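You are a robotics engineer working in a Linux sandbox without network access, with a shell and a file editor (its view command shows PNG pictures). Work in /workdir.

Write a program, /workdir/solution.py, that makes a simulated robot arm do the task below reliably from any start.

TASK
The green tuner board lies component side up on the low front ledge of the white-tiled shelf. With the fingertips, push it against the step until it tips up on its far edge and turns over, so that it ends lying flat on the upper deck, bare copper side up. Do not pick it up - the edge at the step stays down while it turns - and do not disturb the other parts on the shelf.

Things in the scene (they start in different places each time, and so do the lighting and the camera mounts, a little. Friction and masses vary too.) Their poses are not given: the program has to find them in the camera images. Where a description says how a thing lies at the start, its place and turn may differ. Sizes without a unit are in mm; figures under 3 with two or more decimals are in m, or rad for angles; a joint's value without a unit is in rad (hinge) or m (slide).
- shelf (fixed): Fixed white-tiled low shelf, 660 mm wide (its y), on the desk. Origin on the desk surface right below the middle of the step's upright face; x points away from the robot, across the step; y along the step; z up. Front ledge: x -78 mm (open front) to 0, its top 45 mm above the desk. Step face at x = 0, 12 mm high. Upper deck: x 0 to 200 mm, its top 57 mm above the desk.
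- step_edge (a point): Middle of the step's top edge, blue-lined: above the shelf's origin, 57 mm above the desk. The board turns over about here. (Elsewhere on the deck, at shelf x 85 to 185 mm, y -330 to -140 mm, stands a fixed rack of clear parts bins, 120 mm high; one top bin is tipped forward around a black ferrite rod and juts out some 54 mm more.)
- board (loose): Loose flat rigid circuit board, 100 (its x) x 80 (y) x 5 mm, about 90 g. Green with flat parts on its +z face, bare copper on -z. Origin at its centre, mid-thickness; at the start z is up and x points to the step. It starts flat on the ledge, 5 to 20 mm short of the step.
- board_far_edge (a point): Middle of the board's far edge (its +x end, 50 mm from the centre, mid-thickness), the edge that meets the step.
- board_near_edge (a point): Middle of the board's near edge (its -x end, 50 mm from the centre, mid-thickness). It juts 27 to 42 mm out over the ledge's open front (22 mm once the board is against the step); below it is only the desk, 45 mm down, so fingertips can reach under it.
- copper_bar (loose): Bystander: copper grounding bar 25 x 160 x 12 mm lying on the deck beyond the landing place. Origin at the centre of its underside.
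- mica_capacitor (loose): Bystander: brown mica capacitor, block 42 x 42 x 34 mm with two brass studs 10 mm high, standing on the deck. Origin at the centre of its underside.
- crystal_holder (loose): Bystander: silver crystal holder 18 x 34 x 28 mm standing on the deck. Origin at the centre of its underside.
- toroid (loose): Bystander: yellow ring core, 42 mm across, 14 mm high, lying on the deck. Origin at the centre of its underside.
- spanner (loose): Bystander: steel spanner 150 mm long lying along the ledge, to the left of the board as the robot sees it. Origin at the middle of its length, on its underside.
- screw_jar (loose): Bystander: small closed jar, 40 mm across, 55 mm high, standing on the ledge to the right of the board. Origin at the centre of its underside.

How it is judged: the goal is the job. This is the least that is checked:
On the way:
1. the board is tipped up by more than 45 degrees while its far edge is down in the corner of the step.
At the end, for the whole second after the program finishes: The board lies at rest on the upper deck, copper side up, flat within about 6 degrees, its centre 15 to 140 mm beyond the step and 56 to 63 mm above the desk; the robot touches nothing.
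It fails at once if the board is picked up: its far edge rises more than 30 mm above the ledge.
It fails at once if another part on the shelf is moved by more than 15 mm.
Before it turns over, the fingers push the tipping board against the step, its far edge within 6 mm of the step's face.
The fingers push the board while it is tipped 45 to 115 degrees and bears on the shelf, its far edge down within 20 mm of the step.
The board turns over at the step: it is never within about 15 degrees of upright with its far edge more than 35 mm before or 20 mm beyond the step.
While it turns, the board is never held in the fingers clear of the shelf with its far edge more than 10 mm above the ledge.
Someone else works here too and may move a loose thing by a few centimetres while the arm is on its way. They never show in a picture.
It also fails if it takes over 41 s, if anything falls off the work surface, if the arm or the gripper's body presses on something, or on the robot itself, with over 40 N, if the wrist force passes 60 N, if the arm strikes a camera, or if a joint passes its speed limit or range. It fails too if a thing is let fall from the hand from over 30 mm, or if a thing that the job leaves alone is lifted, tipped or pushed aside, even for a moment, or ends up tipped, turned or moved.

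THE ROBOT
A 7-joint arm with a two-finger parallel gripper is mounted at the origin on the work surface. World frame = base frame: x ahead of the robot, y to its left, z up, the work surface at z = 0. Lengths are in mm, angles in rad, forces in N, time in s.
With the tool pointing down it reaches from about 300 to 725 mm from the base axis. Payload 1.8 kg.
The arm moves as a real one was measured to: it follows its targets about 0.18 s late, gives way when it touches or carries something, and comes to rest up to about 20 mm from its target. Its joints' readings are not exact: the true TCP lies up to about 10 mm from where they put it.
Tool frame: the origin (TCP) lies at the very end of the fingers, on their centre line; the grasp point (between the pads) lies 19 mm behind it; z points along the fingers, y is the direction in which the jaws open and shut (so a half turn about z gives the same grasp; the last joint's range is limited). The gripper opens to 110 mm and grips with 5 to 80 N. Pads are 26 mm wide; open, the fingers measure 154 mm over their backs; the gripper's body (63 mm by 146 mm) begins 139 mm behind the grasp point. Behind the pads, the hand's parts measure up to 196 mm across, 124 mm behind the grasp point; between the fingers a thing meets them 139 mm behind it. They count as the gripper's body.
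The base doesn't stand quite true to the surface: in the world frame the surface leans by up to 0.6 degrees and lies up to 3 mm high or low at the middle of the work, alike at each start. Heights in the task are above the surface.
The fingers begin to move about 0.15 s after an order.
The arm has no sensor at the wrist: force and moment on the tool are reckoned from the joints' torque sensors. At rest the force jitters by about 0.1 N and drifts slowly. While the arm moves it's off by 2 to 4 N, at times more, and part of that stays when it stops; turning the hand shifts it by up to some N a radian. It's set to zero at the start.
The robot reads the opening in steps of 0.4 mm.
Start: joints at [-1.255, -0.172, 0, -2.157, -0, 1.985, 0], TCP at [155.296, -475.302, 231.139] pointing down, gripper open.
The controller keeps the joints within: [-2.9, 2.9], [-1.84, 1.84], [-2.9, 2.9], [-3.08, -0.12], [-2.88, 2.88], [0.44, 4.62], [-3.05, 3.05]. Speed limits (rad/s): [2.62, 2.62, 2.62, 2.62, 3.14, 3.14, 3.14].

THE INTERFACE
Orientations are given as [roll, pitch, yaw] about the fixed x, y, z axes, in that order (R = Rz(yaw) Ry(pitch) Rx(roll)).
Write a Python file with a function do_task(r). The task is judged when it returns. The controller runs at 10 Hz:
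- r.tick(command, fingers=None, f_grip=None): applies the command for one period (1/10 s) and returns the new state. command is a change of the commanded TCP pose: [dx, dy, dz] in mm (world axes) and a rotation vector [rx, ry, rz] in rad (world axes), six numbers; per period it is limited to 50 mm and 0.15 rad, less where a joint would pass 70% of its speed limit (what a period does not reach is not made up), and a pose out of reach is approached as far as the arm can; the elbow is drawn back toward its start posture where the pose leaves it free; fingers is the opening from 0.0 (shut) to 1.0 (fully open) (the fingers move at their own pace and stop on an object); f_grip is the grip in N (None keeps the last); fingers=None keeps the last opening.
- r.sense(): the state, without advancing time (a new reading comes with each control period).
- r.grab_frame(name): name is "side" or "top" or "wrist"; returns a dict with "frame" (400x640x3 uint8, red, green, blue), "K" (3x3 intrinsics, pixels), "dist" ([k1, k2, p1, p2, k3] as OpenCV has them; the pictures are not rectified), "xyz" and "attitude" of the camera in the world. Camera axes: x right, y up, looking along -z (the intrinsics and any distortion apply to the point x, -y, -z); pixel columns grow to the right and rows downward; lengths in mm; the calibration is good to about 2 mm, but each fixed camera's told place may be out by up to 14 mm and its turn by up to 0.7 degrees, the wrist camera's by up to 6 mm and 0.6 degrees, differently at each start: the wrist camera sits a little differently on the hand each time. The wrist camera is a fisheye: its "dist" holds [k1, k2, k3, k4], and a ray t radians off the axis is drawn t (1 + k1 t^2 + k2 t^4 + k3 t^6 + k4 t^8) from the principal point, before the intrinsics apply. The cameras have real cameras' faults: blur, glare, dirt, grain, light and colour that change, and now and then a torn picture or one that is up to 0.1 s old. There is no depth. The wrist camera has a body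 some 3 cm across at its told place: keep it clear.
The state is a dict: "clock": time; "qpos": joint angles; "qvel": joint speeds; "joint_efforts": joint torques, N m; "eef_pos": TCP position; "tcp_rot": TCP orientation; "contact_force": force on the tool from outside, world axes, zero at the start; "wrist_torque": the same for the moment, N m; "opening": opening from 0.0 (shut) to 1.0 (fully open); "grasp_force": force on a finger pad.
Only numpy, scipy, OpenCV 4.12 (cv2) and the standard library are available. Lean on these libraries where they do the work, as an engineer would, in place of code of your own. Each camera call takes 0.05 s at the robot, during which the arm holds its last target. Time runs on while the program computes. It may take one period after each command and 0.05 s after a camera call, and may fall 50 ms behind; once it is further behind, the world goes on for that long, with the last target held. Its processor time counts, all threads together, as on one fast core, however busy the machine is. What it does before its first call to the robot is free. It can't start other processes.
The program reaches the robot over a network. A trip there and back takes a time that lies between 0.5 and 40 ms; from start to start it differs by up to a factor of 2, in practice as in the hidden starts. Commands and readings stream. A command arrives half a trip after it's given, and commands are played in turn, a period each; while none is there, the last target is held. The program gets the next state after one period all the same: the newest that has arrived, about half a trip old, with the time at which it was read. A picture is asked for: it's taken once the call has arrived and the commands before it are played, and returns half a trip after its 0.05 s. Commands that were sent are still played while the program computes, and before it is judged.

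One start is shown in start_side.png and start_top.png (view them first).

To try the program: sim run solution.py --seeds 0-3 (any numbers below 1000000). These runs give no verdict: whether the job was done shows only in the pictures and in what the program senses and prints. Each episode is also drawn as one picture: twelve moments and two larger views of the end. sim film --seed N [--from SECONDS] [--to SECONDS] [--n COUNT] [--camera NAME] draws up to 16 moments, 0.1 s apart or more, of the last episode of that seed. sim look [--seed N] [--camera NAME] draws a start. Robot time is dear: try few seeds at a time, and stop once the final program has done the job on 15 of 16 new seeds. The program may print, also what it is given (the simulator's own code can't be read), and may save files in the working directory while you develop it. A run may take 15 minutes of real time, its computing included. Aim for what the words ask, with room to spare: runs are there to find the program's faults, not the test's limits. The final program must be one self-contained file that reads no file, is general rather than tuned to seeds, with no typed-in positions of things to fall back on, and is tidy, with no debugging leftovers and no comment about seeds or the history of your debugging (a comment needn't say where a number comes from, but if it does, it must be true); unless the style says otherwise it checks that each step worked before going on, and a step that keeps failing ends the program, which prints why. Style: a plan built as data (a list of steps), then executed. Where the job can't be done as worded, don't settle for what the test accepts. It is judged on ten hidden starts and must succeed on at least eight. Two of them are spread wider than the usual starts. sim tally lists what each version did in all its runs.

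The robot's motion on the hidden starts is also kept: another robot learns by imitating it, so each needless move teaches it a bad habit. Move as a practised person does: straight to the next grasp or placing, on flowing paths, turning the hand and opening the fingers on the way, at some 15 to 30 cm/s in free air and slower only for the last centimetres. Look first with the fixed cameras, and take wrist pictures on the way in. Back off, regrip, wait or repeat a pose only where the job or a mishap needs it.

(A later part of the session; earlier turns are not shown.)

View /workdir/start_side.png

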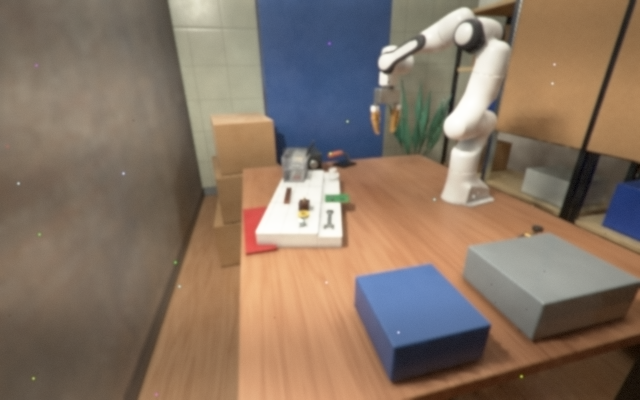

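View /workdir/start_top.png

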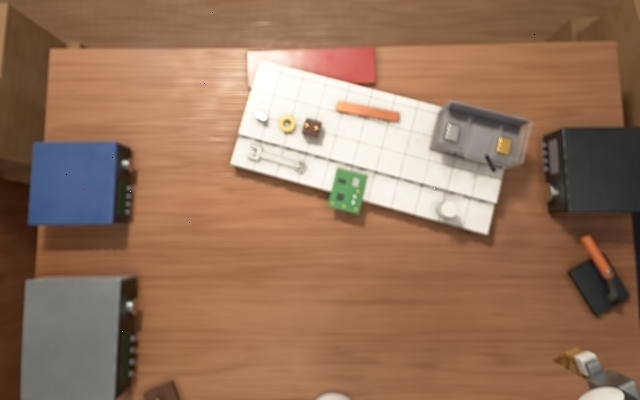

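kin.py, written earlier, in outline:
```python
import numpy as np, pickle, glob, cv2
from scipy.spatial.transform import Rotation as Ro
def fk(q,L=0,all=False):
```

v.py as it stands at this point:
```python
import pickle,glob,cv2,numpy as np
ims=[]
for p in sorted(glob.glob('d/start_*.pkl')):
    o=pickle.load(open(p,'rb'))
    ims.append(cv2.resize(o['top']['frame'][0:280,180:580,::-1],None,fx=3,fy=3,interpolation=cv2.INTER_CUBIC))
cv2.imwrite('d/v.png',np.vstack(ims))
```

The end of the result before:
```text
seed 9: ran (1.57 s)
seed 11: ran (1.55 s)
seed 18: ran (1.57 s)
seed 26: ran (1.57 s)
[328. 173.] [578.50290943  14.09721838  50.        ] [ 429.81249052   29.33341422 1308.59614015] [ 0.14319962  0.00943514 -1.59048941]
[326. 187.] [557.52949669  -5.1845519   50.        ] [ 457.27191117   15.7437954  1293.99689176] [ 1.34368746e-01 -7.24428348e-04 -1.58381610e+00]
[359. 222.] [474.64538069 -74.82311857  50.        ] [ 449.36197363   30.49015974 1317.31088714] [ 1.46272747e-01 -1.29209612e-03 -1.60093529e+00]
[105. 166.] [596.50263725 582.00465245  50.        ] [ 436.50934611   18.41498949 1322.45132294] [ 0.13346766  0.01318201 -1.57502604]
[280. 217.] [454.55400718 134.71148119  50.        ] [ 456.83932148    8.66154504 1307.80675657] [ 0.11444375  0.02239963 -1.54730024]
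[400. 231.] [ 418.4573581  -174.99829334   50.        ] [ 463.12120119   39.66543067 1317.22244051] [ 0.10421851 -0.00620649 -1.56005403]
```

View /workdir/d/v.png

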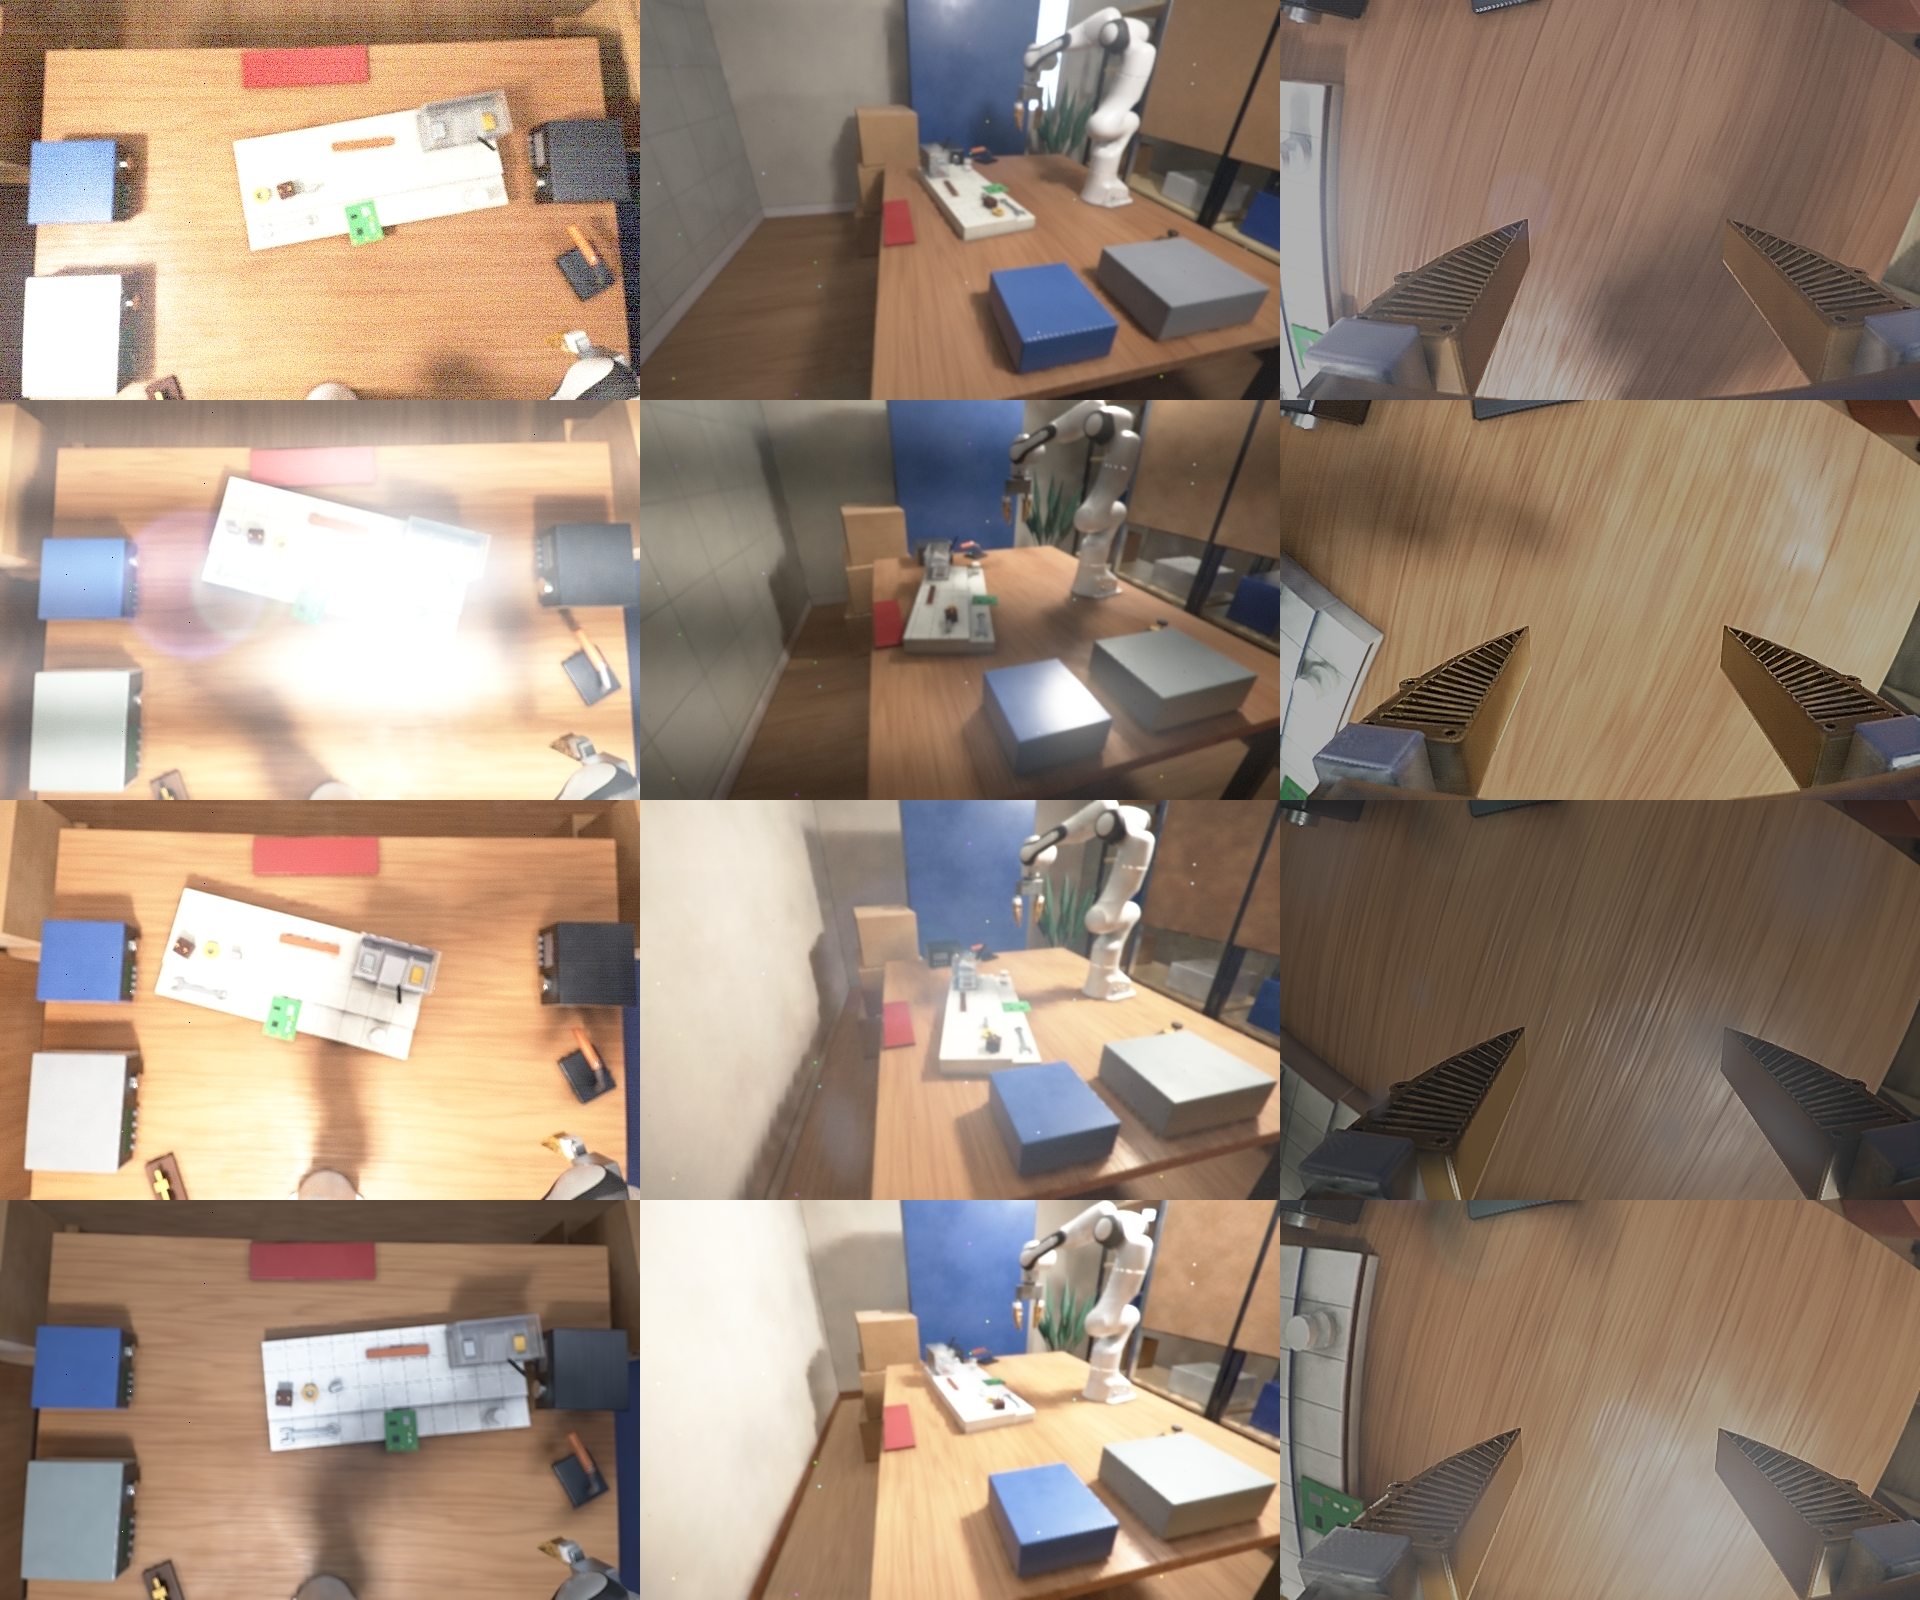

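```bash
cd /workdir; cat > probe2.py <<'E'
import numpy as np, cv2, pickle, time
from scipy.spatial.transform import Rotation as Ro, Slerp
def coarse(f):
    im=cv2.GaussianBlur(f['frame'].astype(np.float32),(0,0),1.2); g=im[...,1]-np.maximum(im[...,0],im[...,2])
    m=(g>0.4*cv2.GaussianBlur(g,(0,0),4).max()).astype(np.uint8)
    c=max(cv2.findContours(m,0,1)[0],key=cv2.contourArea).astype(float)
    u=cv2.undistortPoints(c,f['K'],f['dist']).reshape(-1,2)
    v=Ro.from_euler('xyz',f['attitude']).apply(np.c_[u[:,0],-u[:,1],-np.ones(len(u))])
    P=f['xyz']+v*((50-f['xyz'][2])/v[:,2:])
    (x,y),_,a=cv2.minAreaRect(P[:,:2].astype(np.float32))
    return np.array([x,y,45]),np.radians((a+45)%90-45)
def do_task(r):
    log=[];pics=[]
    f=r.grab_frame('top');c,yaw=coarse(f);print(c,yaw)
    S=Ro.from_euler('z',yaw);al=np.radians(45)
    tip=c+S.apply([-50,0,0]);rad=np.hypot(*tip[:2]);be=np.arctan2(tip[1],tip[0])
    dl=np.arccos(min(1,(rad**2+300**2-230**2)/(600*rad)));d0=yaw-be
    az=0 if abs(d0)>dl else np.sign(d0)*dl-d0
    sp=np.arctan(np.tan(az)*np.cos(al));print(rad,be,dl,az,sp)
    Rg=S*Ro.from_euler('xyz',[np.pi,al-np.pi/2,0])*Ro.from_euler('x',sp)
    print(Rg.as_matrix().round(2))
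    s=r.sense();p0=s['eef_pos'];R0=Ro.from_euler('xyz',s['tcp_rot'])
    g=c+S.apply([-95,0,45])-Rg.apply([13,0,0]);g0=g-Rg.apply([0,0,110])
    sl=Slerp([0,1],Ro.concatenate([R0,Rg]))
    from scipy.interpolate import BPoly
    mid=(p0+g0)/2;mid[:2]*=470/np.hypot(*mid[:2]);mid[2]=220
    B=BPoly(np.array([p0,mid,g0,g])[:,None,:],[0,1])
    ref=[]
    for k in range(1,41):
        u=k/40;u=u*u*(3-2*u);w=min(1,k/32);ref.append((B(u),sl(w*w*(3-2*w))))
    ref+=[ref[-1]]*12
    for k in range(1,31):
        u=k/30;th=1.9*u*u*(3-2*u);ref.append((g+S.apply([85-85*np.cos(th),0,85*np.sin(th)]),Rg))
    ref+=[ref[-1]]*8
    p,R=p0,R0
    for k,(pn,Rn) in enumerate(ref):
        s=r.tick(np.r_[pn-p,(Rn*R.inv()).as_rotvec()],fingers=0.0,f_grip=10);p,R=pn,Rn
        log.append((p,R.as_rotvec(),s))
        if 18<k<52 and k%3==0:
            f=r.grab_frame('wrist');pics.append((k,f,r.sense()))
    pickle.dump((log,pics,c,yaw),open('/workdir/d/p2_%d.pkl'%int(time.time()),'wb'))
E
sim run probe2.py --seeds 9; cat > a2.py <<'E'
import pickle,glob,cv2,numpy as np
from scipy.spatial.transform import Rotation as Ro
np.set_printoptions(suppress=True,linewidth=200,precision=2)
log,pics,c,yaw=pickle.load(open(sorted(glob.glob('d/p2_*'))[-1],'rb'))
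for k,(p,rv,s) in enumerate(log):
    if k%2==0:print(k,round(s['clock'],3),p.round(),(s['eef_pos']-p).round(1),np.degrees((Ro.from_euler('xyz',s['tcp_rot'])*Ro.from_rotvec(rv).inv()).as_rotvec()).round(1),s['qpos'],s['contact_force'].round(1))
ims=[f['frame'][...,::-1] for k,f,s in pics][-9:]
cv2.imwrite('d/v.png',np.vstack([np.hstack(ims[k:k+3]) for k in (0,3,6)]))
for k,f,s in pics: print(k,s['clock'],Ro.from_euler('xyz',s['tcp_rot']).inv().apply(f['xyz']-s['eef_pos']))
E
python3 a2.py
```

View /workdir/d/v.png

```text
seed 9: ran (11.53 s, 0.07 s of it while the program computed)
  peaks (forces smoothed over 0.04 s; joint_speed as a share of its limit): {'wrist_N': 1.9, 'joint_speed': 0.68}
  printed:
    [475.5140686  -85.55010223  45.        ] 0.2156130838307731
    437.39271728496794 -0.22186374055488883 0.5148717933238431 0.07739496893818121 0.05478117518466388
    [[ 0.69  0.25  0.68]
     [ 0.15 -0.97  0.2 ]
     [ 0.71 -0.04 -0.71]]
seed 9 drawn, picture: /workdir/pics/film_7_9.png
1 run
0 0.25 [ 156. -475.  230.] [-0.7 -0.6  0.1] [ 0.1  0.1 -0.2] [-1.26 -0.17  0.   -2.16  0.    1.99 -0.  ] [-0.1 -0.1 -0. ]
2 0.45 [ 161. -470.  229.] [-6.  -4.9  0.5] [ 0.5  1.1 -2. ] [-1.26 -0.17 -0.   -2.16 -0.    1.99 -0.  ] [ 0.  -0.1 -0. ]
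4 0.65 [ 171. -462.  228.] [-14.8 -12.3   0.4] [ 1.6  2.8 -4.2] [-1.25 -0.17 -0.   -2.16  0.    1.99 -0.02] [-0.3 -0.6 -1. ]
6 0.85 [ 184. -448.  226.] [-18.  -20.6  -1.1] [ 2.5  4.  -5.8] [-1.25 -0.18  0.   -2.19  0.03  2.01 -0.08] [-0.2 -1.  -0.5]
8 1.05 [ 199. -430.  223.] [-18.5 -27.1  -0.4] [ 3.   4.8 -6.9] [-1.23 -0.22 -0.   -2.24  0.07  2.05 -0.16] [ 0.6 -1.  -1.2]
10 1.25 [ 216. -407.  219.] [-18.9 -32.6   1.9] [ 3.3  5.4 -7.8] [-1.2  -0.29 -0.01 -2.32  0.12  2.1  -0.27] [-1.5 -0.5 -0.7]
12 1.45 [ 232. -380.  213.] [-19.6 -37.6   3.9] [ 3.6  5.9 -8.5] [-1.16 -0.36 -0.04 -2.41  0.18  2.15 -0.4 ] [-0.8 -0.4  0.1]
14 1.65 [ 248. -349.  206.] [-19.8 -41.6   5.4] [ 3.9  6.3 -8.9] [-1.11 -0.44 -0.07 -2.52  0.25  2.2  -0.54] [-0.9 -0.2 -0.4]
16 1.85 [ 263. -315.  197.] [-19.8 -44.1   6.8] [ 4.   6.6 -9. ] [-1.05 -0.52 -0.11 -2.63  0.31  2.24 -0.69] [-1.1  0.3 -1. ]
18 2.05 [ 277. -280.  186.] [-19.9 -44.9   8.1] [ 4.   6.7 -8.8] [-0.99 -0.61 -0.16 -2.73  0.37  2.28 -0.85] [-1.  -0.  -0.6]
20 2.25 [ 291. -246.  175.] [-20.  -43.7   9. ] [ 3.9  6.6 -8.4] [-0.92 -0.69 -0.2  -2.84  0.43  2.32 -1.  ] [-1.3  1.7  0.3]
22 2.55 [ 303. -213.  162.] [-14.8 -24.6   3.9] [ 3.   4.7 -4.8] [-0.82 -0.8  -0.27 -2.98  0.5   2.37 -1.2 ] [-1.4  2.  -1.6]
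24 2.75 [ 315. -185.  149.] [-15.5 -30.9  13.1] [ 3.4  4.6 -6.3] [-0.8  -0.84 -0.28 -3.03  0.57  2.38 -1.31] [-2.9  0.4 -0.6]
26 3.042 [ 326. -160.  135.] [-12.5 -27.4  17.7] [ 2.4  4.  -5.9] [-1.05 -0.84  0.06 -3.07  0.94  2.26 -1.62] [-1.7  0.6  0.6]
28 3.333 [ 337. -141.  122.] [-11.2 -16.8  24.2] [ 3.9  3.1 -4.5] [-1.46 -0.93  0.51 -3.07  1.27  1.91 -1.87] [-0.6  1.9 -1.8]
30 3.533 [ 347. -127.  110.] [-12.9 -22.6  36.7] [ 4.2  2.2 -4.7] [-1.68 -1.06  0.72 -3.07  1.42  1.67 -1.96] [-1.   2.1  1.2]
32 3.825 [ 357. -118.   99.] [-19.9 -34.7  29.7] [ 1.9  3.8 -4.1] [-1.83 -1.21  0.93 -3.07  1.55  1.51 -2.  ] [-0.9  1.1 -1.7]
34 4.125 [ 364. -112.   91.] [-14.  -34.7  34.6] [ 0.5  3.2 -2.9] [-1.75 -1.17  0.95 -3.07  1.59  1.6  -2.  ] [-1.4  1.8 -2. ]
36 4.325 [ 370. -109.   85.] [-15.5 -37.4  33.4] [-0.5  3.7 -2.7] [-1.67 -1.1   0.93 -3.07  1.6   1.71 -2.  ] [-2.7  1.9  1.3]
38 4.625 [ 373. -108.   81.] [-10.  -27.3  28.4] [ 0.9  3.5 -2.5] [-1.57 -0.97  0.89 -3.07  1.6   1.85 -2.  ] [-1.7  0.9  0.5]
40 4.917 [ 374. -108.   81.] [ -7.5 -28.   25.6] [ 1.4  3.2 -3.4] [-1.51 -0.9   0.85 -3.07  1.6   1.93 -2.  ] [-1.9  1.8  1.2]
42 5.117 [ 374. -108.   81.] [ -4.8 -27.6  26.3] [ 1.7  2.7 -3.6] [-1.47 -0.86  0.82 -3.07  1.6   1.97 -2.  ] [-2.3  1.9 -0.1]
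44 5.408 [ 374. -108.   81.] [ -2.7 -27.5  28. ] [ 1.8  2.3 -3.8] [-1.41 -0.82  0.76 -3.07  1.59  2.03 -2.01] [-1.6  1.4 -0.6]
46 5.7 [ 374. -108.   81.] [ -2.7 -26.   26.9] [ 2.2  2.2 -3.7] [-1.39 -0.79  0.73 -3.07  1.58  2.05 -2.01] [-1.6  1.5 -0.5]
48 5.9 [ 374. -108.   81.] [ -2.8 -25.7  26.6] [ 2.2  2.2 -3.7] [-1.39 -0.79  0.73 -3.07  1.58  2.05 -2.01] [-1.6  1.2 -0.6]
50 6.2 [ 374. -108.   81.] [ -2.8 -25.7  26.6] [ 2.2  2.2 -3.7] [-1.39 -0.79  0.73 -3.07  1.58  2.05 -2.01] [-1.6  1.1 -0.5]
52 6.492 [ 374. -108.   81.] [ -2.8 -25.7  26. ] [ 2.2  2.3 -3.7] [-1.39 -0.79  0.73 -3.07  1.58  2.05 -2.01] [-1.5  1.  -0.4]
54 6.692 [ 374. -108.   85.] [ -3.2 -25.7  22. ] [ 2.2  2.3 -3.6] [-1.39 -0.79  0.73 -3.07  1.58  2.05 -2.01] [-1.3  1.1 -0.7]
56 6.892 [ 375. -108.   93.] [ -5.  -26.1  15.3] [ 2.2  2.3 -3.5] [-1.39 -0.79  0.72 -3.07  1.56  2.05 -2.01] [-1.6  0.8 -0.8]
58 7.092 [ 377. -107.  103.] [ -8.2 -27.5   7.8] [ 1.8  2.3 -3.1] [-1.38 -0.8   0.7  -3.07  1.55  2.05 -2.01] [-1.4  1.5 -0.8]
60 7.292 [ 381. -106.  115.] [-11.4 -31.7   2.9] [ 1.3  2.4 -3.1] [-1.37 -0.82  0.68 -3.06  1.52  2.05 -1.99] [-1.8  2.5 -1.9]
62 7.492 [ 387. -105.  127.] [-13.6 -34.    1.7] [ 1.   2.4 -3.2] [-1.36 -0.85  0.67 -3.05  1.5   2.04 -1.95] [-2.8  1.3 -1.2]
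64 7.692 [ 397. -103.  139.] [-16.3 -35.1   2.5] [ 0.9  2.4 -3.2] [-1.35 -0.88  0.66 -3.04  1.47  2.02 -1.9 ] [-1.7  1.9 -0.6]
66 7.892 [ 408. -100.  150.] [-19.1 -36.2   4.9] [ 0.7  2.3 -3.3] [-1.34 -0.9   0.66 -3.02  1.46  2.02 -1.85] [-2.4  1.8 -1.6]
68 8.092 [422. -97. 158.] [-21.2 -37.2   9.9] [ 0.8  1.9 -3.3] [-1.32 -0.91  0.66 -2.99  1.46  2.01 -1.81] [-2.2  1.  -1.4]
70 8.292 [436. -94. 163.] [-23.6 -36.7  15. ] [ 0.9  1.8 -3.1] [-1.31 -0.92  0.67 -2.96  1.46  2.01 -1.78] [-2.2  1.2 -1.2]
72 8.492 [450. -91. 166.] [-26.8 -34.5  18. ] [ 0.7  2.4 -2.7] [-1.31 -0.92  0.7  -2.94  1.46  2.01 -1.74] [-2.6  0.5 -0.9]
74 8.692 [462. -88. 166.] [-27.4 -30.7  21.9] [ 0.8  2.6 -2.3] [-1.31 -0.91  0.73 -2.91  1.47  2.01 -1.72] [-1.9  2.  -0.2]
76 8.892 [472. -86. 164.] [-26.  -30.3  24.2] [ 0.6  2.6 -2.2] [-1.3  -0.89  0.75 -2.89  1.49  2.04 -1.71] [-1.   1.9 -0.5]
78 9.092 [479. -85. 163.] [-23.  -29.9  24.8] [ 0.5  2.7 -2.2] [-1.28 -0.85  0.76 -2.87  1.5   2.09 -1.7 ] [-2.7  1.3 -0. ]
80 9.292 [483. -84. 161.] [-19.1 -29.2  23.8] [ 0.5  2.7 -2.2] [-1.26 -0.8   0.76 -2.85  1.5   2.13 -1.7 ] [-2.4  1.5 -0. ]
82 9.492 [484. -84. 161.] [-14.4 -27.5  20.3] [ 0.4  3.  -2.1] [-1.23 -0.76  0.76 -2.84  1.5   2.18 -1.7 ] [-1.5  1.3 -0.3]
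84 9.692 [484. -84. 161.] [-11.2 -26.4  20.3] [ 0.6  2.7 -2.3] [-1.2  -0.74  0.74 -2.84  1.5   2.21 -1.7 ] [-2.6  0.6  0.1]
86 9.892 [484. -84. 161.] [ -8.8 -26.3  22.5] [ 0.9  2.2 -2.5] [-1.16 -0.71  0.71 -2.84  1.5   2.24 -1.7 ] [-2.   1.2  0.2]
88 10.092 [484. -84. 161.] [ -8.1 -26.2  23.3] [ 1.   2.  -2.5] [-1.13 -0.69  0.68 -2.84  1.49  2.27 -1.7 ] [-2.3  1.3 -0.9]
21 2.45 [  79.83   -4.3  -225.24]
24 2.8417 [  75.52   -6.66 -224.09]
27 3.2333 [  75.47   -9.74 -223.87]
30 3.625 [  75.57  -13.08 -224.85]
33 4.025 [  73.34  -12.55 -223.77]
36 4.425 [  74.08  -12.6  -223.93]
39 4.8167 [  74.79  -13.89 -221.56]
42 5.2083 [  74.45  -13.74 -220.81]
45 5.6 [  74.88  -13.59 -221.25]
48 6.0 [  74.71  -13.63 -221.06]
51 6.3917 [  74.71  -13.63 -221.06]
```

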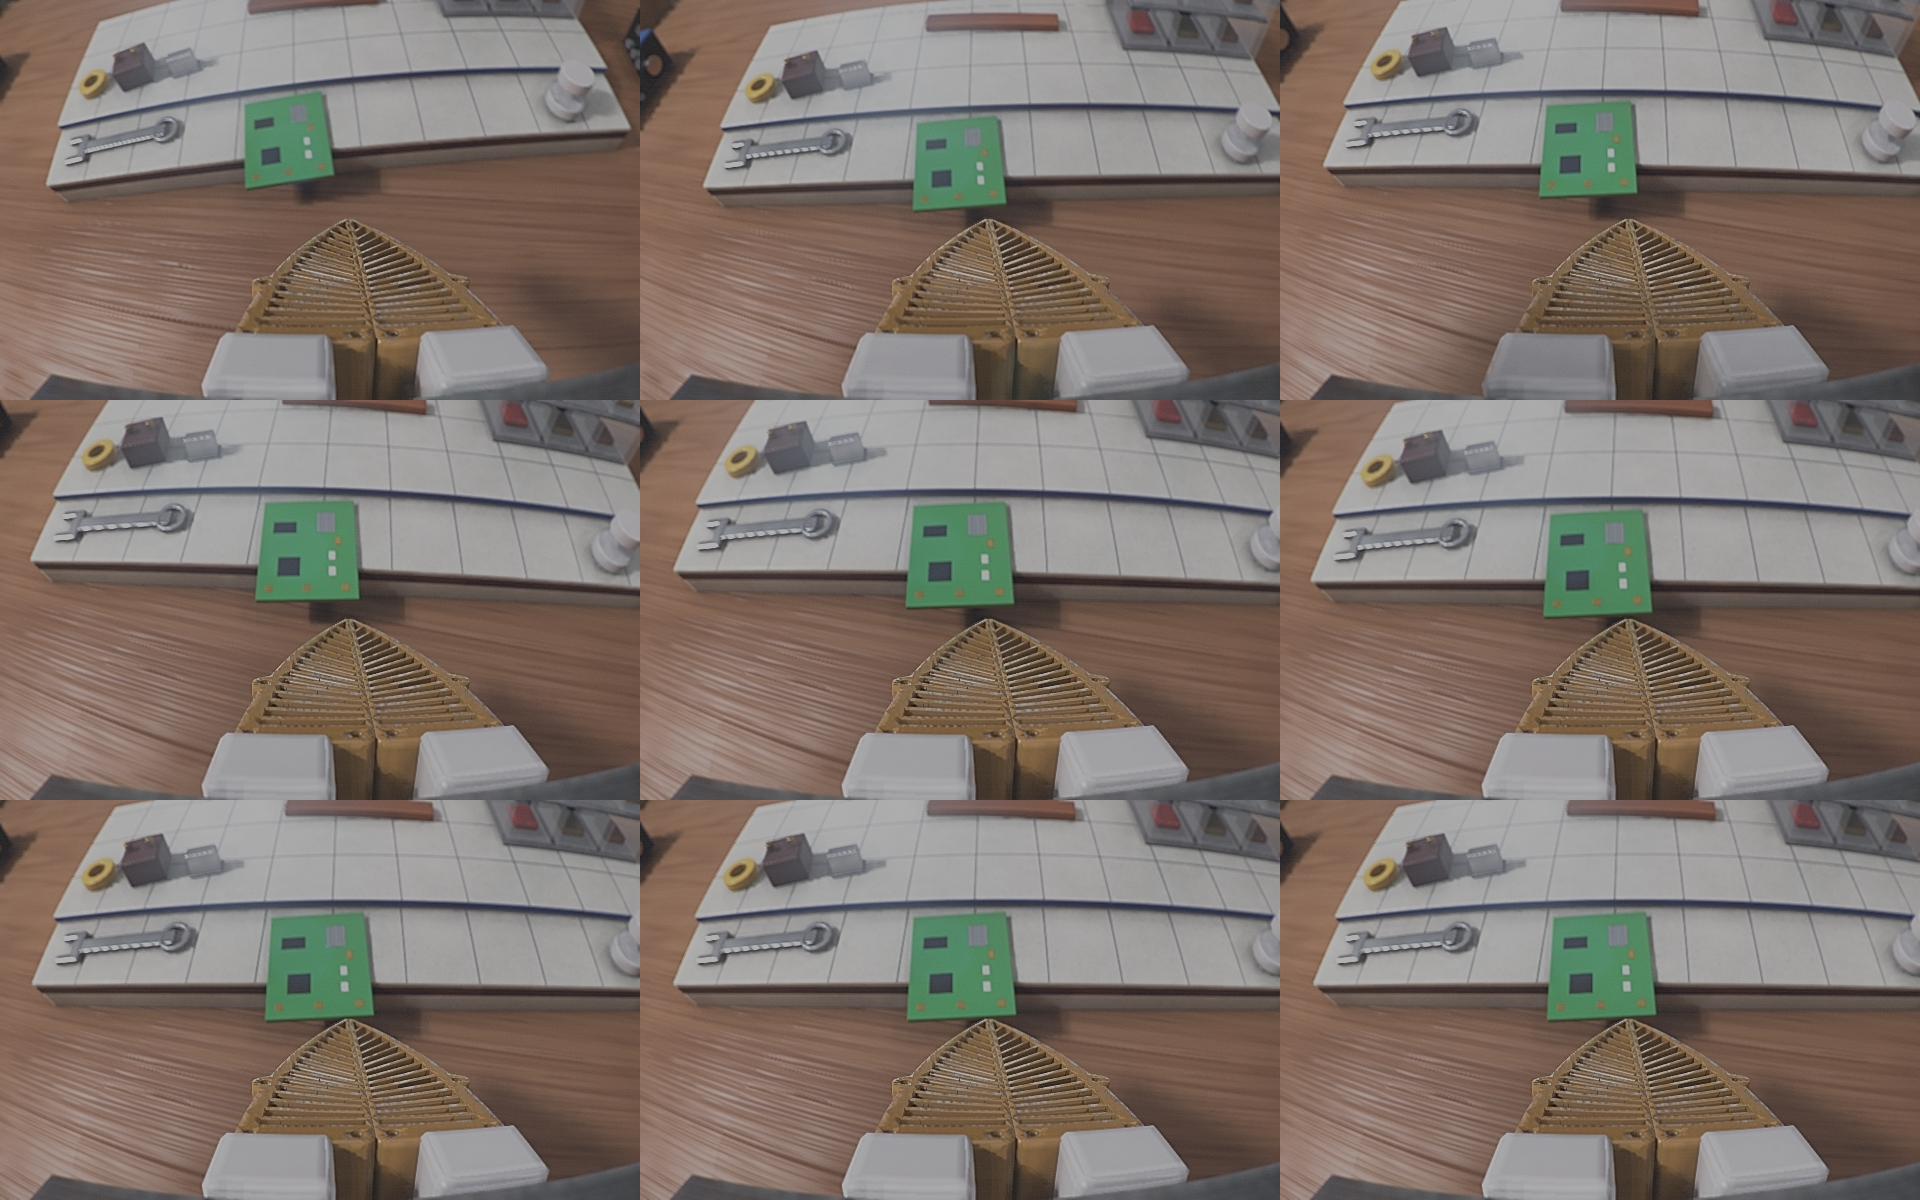

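```bash
cd /workdir; cat > k2.py <<'E'
from kin import *
from scipy.optimize import least_squares
def planar(r,z,a):
    def f(v):
        q=np.array([0,v[0],0,v[1],0,v[2],0]);T=fk(q,L)
        return [T[0,3]-r,T[2,3]-z,300*(np.arctan2(-T[2,2],T[0,2])-a)]
    v=least_squares(f,[0,-2.7,3]).x;q=np.array([0,v[0],0,v[1],0,v[2],0])
    T=fk(q,L);J=np.array([np.r_[np.cross(t[:3,2],T[:3,3]-t[:3,3])/1000,t[:3,2]*.3] for t in fk(q,all=True)]).T
    return v,np.linalg.svd(J)[1][-1]
for z in (20,120):
  print('z',z)
  for a in (50,55,60,65,70,75,80,90):
    print(a,' | '.join('%d: %5.2f %5.2f %4.2f s%.3f'%(r,*planar(r,z,np.radians(a))[0],planar(r,z,np.radians(a))[1]) for r in (360,390,420,460,500,550,650)))
E
python3 k2.py
```

```text
z 20
50 360:  0.31 -3.32 4.33 s0.044 | 390:  0.25 -3.25 4.20 s0.053 | 420:  0.23 -3.18 4.11 s0.062 | 460:  0.23 -3.08 4.01 s0.070 | 500:  0.25 -2.98 3.92 s0.071 | 550:  0.29 -2.83 3.82 s0.069 | 650:  0.41 -2.53 3.64 s0.062
55 360:  0.02 -3.34 3.96 s0.045 | 390:  0.03 -3.26 3.89 s0.056 | 420:  0.05 -3.18 3.84 s0.058 | 460:  0.09 -3.06 3.77 s0.057 | 500:  0.14 -2.95 3.70 s0.055 | 550:  0.21 -2.80 3.62 s0.051 | 650:  0.36 -2.49 3.46 s0.048
60 360: -0.21 -3.32 3.64 s0.045 | 390: -0.14 -3.23 3.62 s0.045 | 420: -0.08 -3.14 3.59 s0.043 | 460: -0.00 -3.02 3.55 s0.038 | 500:  0.07 -2.90 3.50 s0.034 | 550:  0.16 -2.75 3.43 s0.031 | 650:  0.33 -2.43 3.29 s0.040
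65 360: -0.33 -3.27 3.38 s0.046 | 390: -0.23 -3.18 3.38 s0.037 | 420: -0.15 -3.09 3.37 s0.028 | 460: -0.06 -2.97 3.35 s0.017 | 500:  0.03 -2.84 3.31 s0.010 | 550:  0.13 -2.69 3.25 s0.017 | 650:  0.32 -2.36 3.12 s0.045
70 360: -0.37 -3.20 3.18 s0.054 | 390: -0.27 -3.11 3.19 s0.040 | 420: -0.18 -3.02 3.19 s0.028 | 460: -0.08 -2.90 3.16 s0.015 | 500:  0.01 -2.77 3.13 s0.015 | 550:  0.12 -2.61 3.08 s0.029 | 650:  0.33 -2.27 2.95 s0.061
75 360: -0.37 -3.12 3.01 s0.066 | 390: -0.27 -3.03 3.02 s0.052 | 420: -0.18 -2.94 3.02 s0.042 | 460: -0.08 -2.81 3.00 s0.037 | 500:  0.02 -2.69 2.97 s0.040 | 550:  0.13 -2.53 2.92 s0.051 | 650:  0.35 -2.18 2.79 s0.081
80 360: -0.34 -3.03 2.87 s0.078 | 390: -0.24 -2.94 2.87 s0.067 | 420: -0.16 -2.85 2.87 s0.061 | 460: -0.05 -2.73 2.85 s0.059 | 500:  0.04 -2.60 2.82 s0.064 | 550:  0.16 -2.43 2.77 s0.074 | 650:  0.39 -2.07 2.63 s0.103
90 360: -0.23 -2.85 2.62 s0.105 | 390: -0.14 -2.75 2.61 s0.101 | 420: -0.06 -2.66 2.60 s0.100 | 460:  0.04 -2.53 2.57 s0.103 | 500:  0.13 -2.40 2.53 s0.109 | 550:  0.25 -2.22 2.47 s0.119 | 650:  0.50 -1.82 2.32 s0.101
z 120
50 360: -2.09 -3.66 2.27 s0.010 | 390: -0.85 -3.40 3.25 s0.048 | 420: -0.61 -3.30 3.39 s0.057 | 460: -0.41 -3.17 3.46 s0.047 | 500: -0.27 -3.05 3.47 s0.038 | 550: -0.13 -2.90 3.46 s0.028 | 650:  0.11 -2.58 3.38 s0.019
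55 360: -1.22 -3.43 2.82 s0.042 | 390: -0.87 -3.33 3.06 s0.068 | 420: -0.66 -3.23 3.18 s0.071 | 460: -0.47 -3.11 3.25 s0.055 | 500: -0.32 -2.99 3.28 s0.039 | 550: -0.17 -2.83 3.28 s0.021 | 650:  0.08 -2.51 3.21 s0.013
60 360: -1.09 -3.33 2.77 s0.067 | 390: -0.84 -3.24 2.92 s0.090 | 420: -0.66 -3.15 3.01 s0.084 | 460: -0.48 -3.03 3.08 s0.066 | 500: -0.33 -2.91 3.10 s0.049 | 550: -0.18 -2.76 3.10 s0.032 | 650:  0.08 -2.43 3.04 s0.032
65 360: -0.98 -3.24 2.69 s0.090 | 390: -0.78 -3.15 2.80 s0.105 | 420: -0.63 -3.06 2.87 s0.095 | 460: -0.46 -2.95 2.92 s0.078 | 500: -0.32 -2.83 2.94 s0.062 | 550: -0.17 -2.67 2.94 s0.050 | 650:  0.10 -2.35 2.88 s0.054
70 360: -0.88 -3.14 2.61 s0.111 | 390: -0.71 -3.06 2.69 s0.115 | 420: -0.58 -2.97 2.74 s0.105 | 460: -0.42 -2.86 2.78 s0.090 | 500: -0.29 -2.74 2.80 s0.077 | 550: -0.14 -2.58 2.79 s0.069 | 650:  0.13 -2.25 2.72 s0.077
75 360: -0.78 -3.04 2.53 s0.128 | 390: -0.64 -2.96 2.59 s0.124 | 420: -0.51 -2.88 2.62 s0.115 | 460: -0.37 -2.76 2.65 s0.102 | 500: -0.24 -2.64 2.66 s0.093 | 550: -0.10 -2.48 2.64 s0.088 | 650:  0.17 -2.14 2.57 s0.099
80 360: -0.68 -2.95 2.44 s0.135 | 390: -0.56 -2.86 2.48 s0.133 | 420: -0.44 -2.78 2.51 s0.124 | 460: -0.31 -2.66 2.53 s0.115 | 500: -0.19 -2.54 2.52 s0.108 | 550: -0.05 -2.38 2.51 s0.107 | 650:  0.23 -2.02 2.42 s0.111
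90 360: -0.49 -2.76 2.27 s0.138 | 390: -0.39 -2.67 2.28 s0.136 | 420: -0.29 -2.58 2.29 s0.134 | 460: -0.17 -2.46 2.29 s0.129 | 500: -0.05 -2.33 2.27 s0.124 | 550:  0.09 -2.15 2.24 s0.117 | 650:  0.37 -1.75 2.12 s0.097
```

```bash
cd /workdir; cat > solution.py <<'E'
"""Turn the tuner board over the step of the shelf with the shut fingertips.

The hand comes down in front of the board's overhanging edge, leaning so that
the fingertips reach under it, slides the board against the step, and sweeps it
up about the corner of the step until it topples onto the deck.
"""
from dataclasses import dataclass, replace

import cv2
import numpy as np
from scipy.interpolate import BPoly
from scipy.spatial.transform import Rotation
from scipy.stats import siegelslopes

cv2.setNumThreads(1)

# The scene and the hand (mm).
BOARD_LENGTH, BOARD_WIDTH, BOARD_THICKNESS = 100.0, 80.0, 5.0
LEDGE_HEIGHT, STEP_HEIGHT = 45.0, 12.0
FINGER_HALF_WIDTH = 13.0
PERIOD = 0.1
UP = np.array([0.0, 0.0, 1.0])


class StepFailed(Exception):
    """A step of the plan did not have its effect."""


def turned(yaw, vector):
    return Rotation.from_euler("z", yaw).apply(vector)


# ---------------------------------------------------------------- seeing

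def plan_view(view, centre, yaw, half_x, half_y, pitch=1.0):
    """Redraw a picture as a map of the level plane through `centre`.

    Rows run along the direction `yaw`, columns to its left, `pitch` mm apart;
    `centre` is the middle pixel. What the camera does not see is black.
    """
    corner = centre + turned(yaw, [-half_x, -half_y, 0.0]) - view["xyz"]
    to_world = np.column_stack([turned(yaw, [0, pitch, 0]), turned(yaw, [pitch, 0, 0]), corner])
    to_camera = np.diag([1, -1, -1]) @ Rotation.from_euler("xyz", view["attitude"]).as_matrix().T
    lens = cv2.fisheye if len(view["dist"]) == 4 else cv2
    size = (int(2 * half_y / pitch) + 1, int(2 * half_x / pitch) + 1)
    maps = lens.initUndistortRectifyMap(
        view["K"], view["dist"], np.linalg.inv(to_camera @ to_world), np.eye(3), size, cv2.CV_32FC1)
    return cv2.remap(view["frame"], *maps, cv2.INTER_LINEAR).astype(np.float32)


def greenness(image):
    return image[..., 1] - np.maximum(image[..., 0], image[..., 2])


def green_patch(view, centre, yaw, half_x, half_y, pitch):
    """The rectangle round the greenest patch: (centre, yaw, size, contrast), or None."""
    image = cv2.GaussianBlur(plan_view(view, centre, yaw, half_x, half_y, pitch), (0, 0), 1.0)
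    green = greenness(image) / (image[..., 1] + 30.0)
    window = int(50 / pitch) | 1
    _, contrast, _, peak = cv2.minMaxLoc(cv2.blur(green, (window, window)))
    mask = cv2.morphologyEx((green > 0.5 * contrast).astype(np.uint8), cv2.MORPH_OPEN, np.ones((3, 3)))
    outlines = cv2.findContours(mask, cv2.RETR_EXTERNAL, cv2.CHAIN_APPROX_SIMPLE)[0]
    if contrast < 0.01 or not outlines:
        return None
    outline = max(outlines, key=lambda c: cv2.pointPolygonTest(c, peak, True))
    points = outline[:, 0, ::-1] * pitch - [half_x, half_y]
    (x, y), size, degrees = cv2.minAreaRect(points.astype(np.float32))
    quarters = round(degrees / 90)
    size = np.array(size[::-1] if quarters % 2 else size) + pitch
    return centre + turned(yaw, [x, y, 0]), yaw + np.radians(degrees - 90 * quarters), size, contrast


def ridge_line(strength, across, along):
    """Fit a line to the peak of each column of `strength`: (offset, slope, share of columns on it)."""
    rows = strength[1:-1].argmax(axis=0) + 1
    before, at, after = (strength[rows + k, np.arange(len(along))] for k in (-1, 0, 1))
    shift = np.clip(0.5 * (after - before) / np.maximum(2 * at - before - after, 1e-6), -0.5, 0.5)
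    peaks = np.interp(rows + shift, np.arange(len(across)), across)
    slope, offset = siegelslopes(peaks, along)
    on_line = (np.abs(peaks - offset - slope * along) < 1.2) & (at > 1.0)
    return offset, slope, on_line.mean()


def measure_board(view, guess, yaw):
    """The middle of the board's top face and its yaw from a wrist picture, or None.

    The board's apparent size gives its distance from the camera.
    """
    patch = green_patch(view, guess, yaw, 130, 170, 2.0)
    if patch is None:
        return None
    centre, yaw, size, _ = patch
    nominal = np.array([BOARD_LENGTH, BOARD_WIDTH])
    if np.abs(size / nominal - 1).max() > 0.25:
        return None
    half = 75
    green = cv2.GaussianBlur(greenness(plan_view(view, centre, yaw, half, half)), (0, 0), 1.0)
    edges, slopes = np.zeros((2, 2)), []
    for axis, image in enumerate((green, green.T)):
        across = np.arange(-7, 8) + round(size[axis] / 2)
        along = np.linspace(-0.4, 0.4, 17) * size[1 - axis]
        strips = cv2.blur(image, (5, 1))[:, half + np.rint(along).astype(int)]
        for side, sign in enumerate((-1, 1)):
            drop = -np.gradient(strips[half + sign * across], axis=0)
            edges[axis, side], slope, share = ridge_line(drop, sign * across, np.rint(along))
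            slopes.append(slope if axis else -slope)
            if share < 0.7:
                return None
    scales = nominal / (edges[:, 1] - edges[:, 0])
    if np.ptp(scales) > 0.04 or np.ptp(slopes) > 0.08:
        return None
    centre = centre + turned(yaw, [*edges.mean(axis=1), 0.0])
    return view["xyz"] + (centre - view["xyz"]) * scales.mean(), yaw + np.mean(slopes)


def measure_step(view, board, yaw):
    """The blue line beyond the board: (its distance from the board's centre, shelf yaw), or None."""
    ahead, half_x, half_y = 70.0, 50, 170
    centre = board + turned(yaw, [ahead, 0.0, STEP_HEIGHT - BOARD_THICKNESS])
    image = plan_view(view, centre, yaw, half_x, half_y)
    seen = image.sum(axis=2) > 0
    image = cv2.GaussianBlur(image, (0, 0), 1.2)
    blue = 100 * (image[..., 2] - image[..., :2].max(axis=2)) / (image[..., 2] + 30.0)
    along = np.arange(-half_y, half_y + 1, 5)
    along = along[seen[half_x, along + half_y]]
    if len(along) < 30:
        return None
    offset, slope, share = ridge_line(blue[:, along + half_y], np.arange(-half_x, half_x + 1), along)
    if share < 0.6:
        return None
    return (ahead + offset) * np.cos(np.arctan(slope)), yaw - np.arctan(slope)
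E
cat > t1.py <<'E'
from solution import *
import pickle,glob,time
np.set_printoptions(suppress=True,linewidth=200,precision=2)
for p in sorted(glob.glob('d/start_*.pkl')):
    o=pickle.load(open(p,'rb'))
    for k in('top','side'):
        t=time.time();g=green_patch(o[k],np.array([520,0,50.]),0,250,400,2.5);print(k,g,time.time()-t)
log,pics,c,yaw=pickle.load(open(sorted(glob.glob('d/p2_*'))[-1],'rb'))
for k,f,s in pics:
    t=time.time();b=measure_board(f,c+[0,0,5],yaw);st=b and measure_step(f,*b);print(k,b,st,time.time()-t)
E
python3 t1.py
```

```text
top (array([584.78,  17.13,  50.  ]), np.float64(0.24497867926188402), array([100.12,  81.93]), 0.22387348115444183) 0.015427827835083008
side (array([599.86,   8.03,  50.  ]), np.float64(0.2662520433389506), array([101.61,  78.58]), 0.2636580765247345) 0.0070230960845947266
top (array([563.16,  -5.15,  50.  ]), np.float64(-0.21866896131309815), array([99.85, 80.59]), 0.25447598099708557) 0.004427909851074219
side (array([563.48,  21.7 ,  50.  ]), np.float64(-0.13255151956569636), array([95.18, 75.85]), 0.27551335096359253) 0.0042722225189208984
top (array([475.35, -85.82,  50.  ]), np.float64(0.21109333327625876), array([99.58, 82.47]), 0.2452809363603592) 0.0072705745697021484
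side (array([491.56, -30.61,  50.  ]), np.float64(0.34302393683380317), array([97.18, 77.  ]), 0.23564787209033966) 0.006650447845458984
top (array([471.52,  80.29,  50.  ]), np.float64(0.5667292020843502), array([87.82, 52.74]), 0.023907383903861046) 0.004064083099365234
side (array([532.82,  48.82,  50.  ]), np.float64(-0.3671738810728052), array([99.42, 83.45]), 0.1659981906414032) 0.003995180130004883
top (array([455.84, 127.3 ,  50.  ]), np.float64(-0.23109061042750023), array([101.56,  79.51]), 0.197310209274292) 0.007328987121582031
side (array([457.91, 156.78,  50.  ]), np.float64(-0.07393893924052394), array([106.29,  82.56]), 0.1793164759874344) 0.007004499435424805
top (array([ 420. , -177.5,   50. ]), np.float64(0.0), array([102.5,  82.5]), 0.16116085648536682) 0.003140687942504883
side (array([ 456.25, -148.75,   50.  ]), np.float64(0.0), array([80., 75.]), 0.16669879853725433) 0.0031604766845703125
21 (array([ 462.21, -106.58,   54.3 ]), np.float64(0.20332727790215951)) (np.float64(58.74023682507902), np.float64(0.13831514186235688)) 0.015007257461547852
24 (array([ 459.84, -105.51,   56.58]), np.float64(0.20280685641682245)) (np.float64(58.42708298127437), np.float64(0.1365847915141392)) 0.013872385025024414
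27 (array([ 458.67, -101.45,   53.89]), np.float64(0.20216569226039255)) (np.float64(58.12050412163139), np.float64(0.1305412641487506)) 0.012912988662719727
30 (array([457.6 , -97.68,  52.05]), np.float64(0.1998782996603894)) (np.float64(57.93913554522719), np.float64(0.1252722501391738)) 0.013659477233886719
33 (array([458.4 , -97.08,  52.  ]), np.float64(0.19737549265569462)) (np.float64(57.86884379629423), np.float64(0.12323010371853257)) 0.013349056243896484
36 (array([459.66, -96.98,  51.89]), np.float64(0.20005509505073754)) (np.float64(58.015708602398206), np.float64(0.12478619148308986)) 0.014267206192016602
39 (array([459.86, -97.32,  52.05]), np.float64(0.19961740431453062)) (np.float64(57.87857103039068), np.float64(0.12609204186890144)) 0.014114141464233398
42 (array([459.87, -97.43,  52.51]), np.float64(0.1997890756313535)) (np.float64(57.92447283621461), np.float64(0.12739905876973906)) 0.013219833374023438
45 (array([459.64, -97.65,  52.96]), np.float64(0.20044442012898844)) (np.float64(57.82957946400209), np.float64(0.12791963354777286)) 0.012552499771118164
48 (array([459.73, -97.72,  52.78]), np.float64(0.2002576049516531)) (np.float64(57.835601235372934), np.float64(0.1284370905626358)) 0.012778520584106445
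51 (array([459.69, -97.74,  52.8 ]), np.float64(0.20151959530256017)) (np.float64(57.85843860320798), np.float64(0.1284067228524008)) 0.012309551239013672
```

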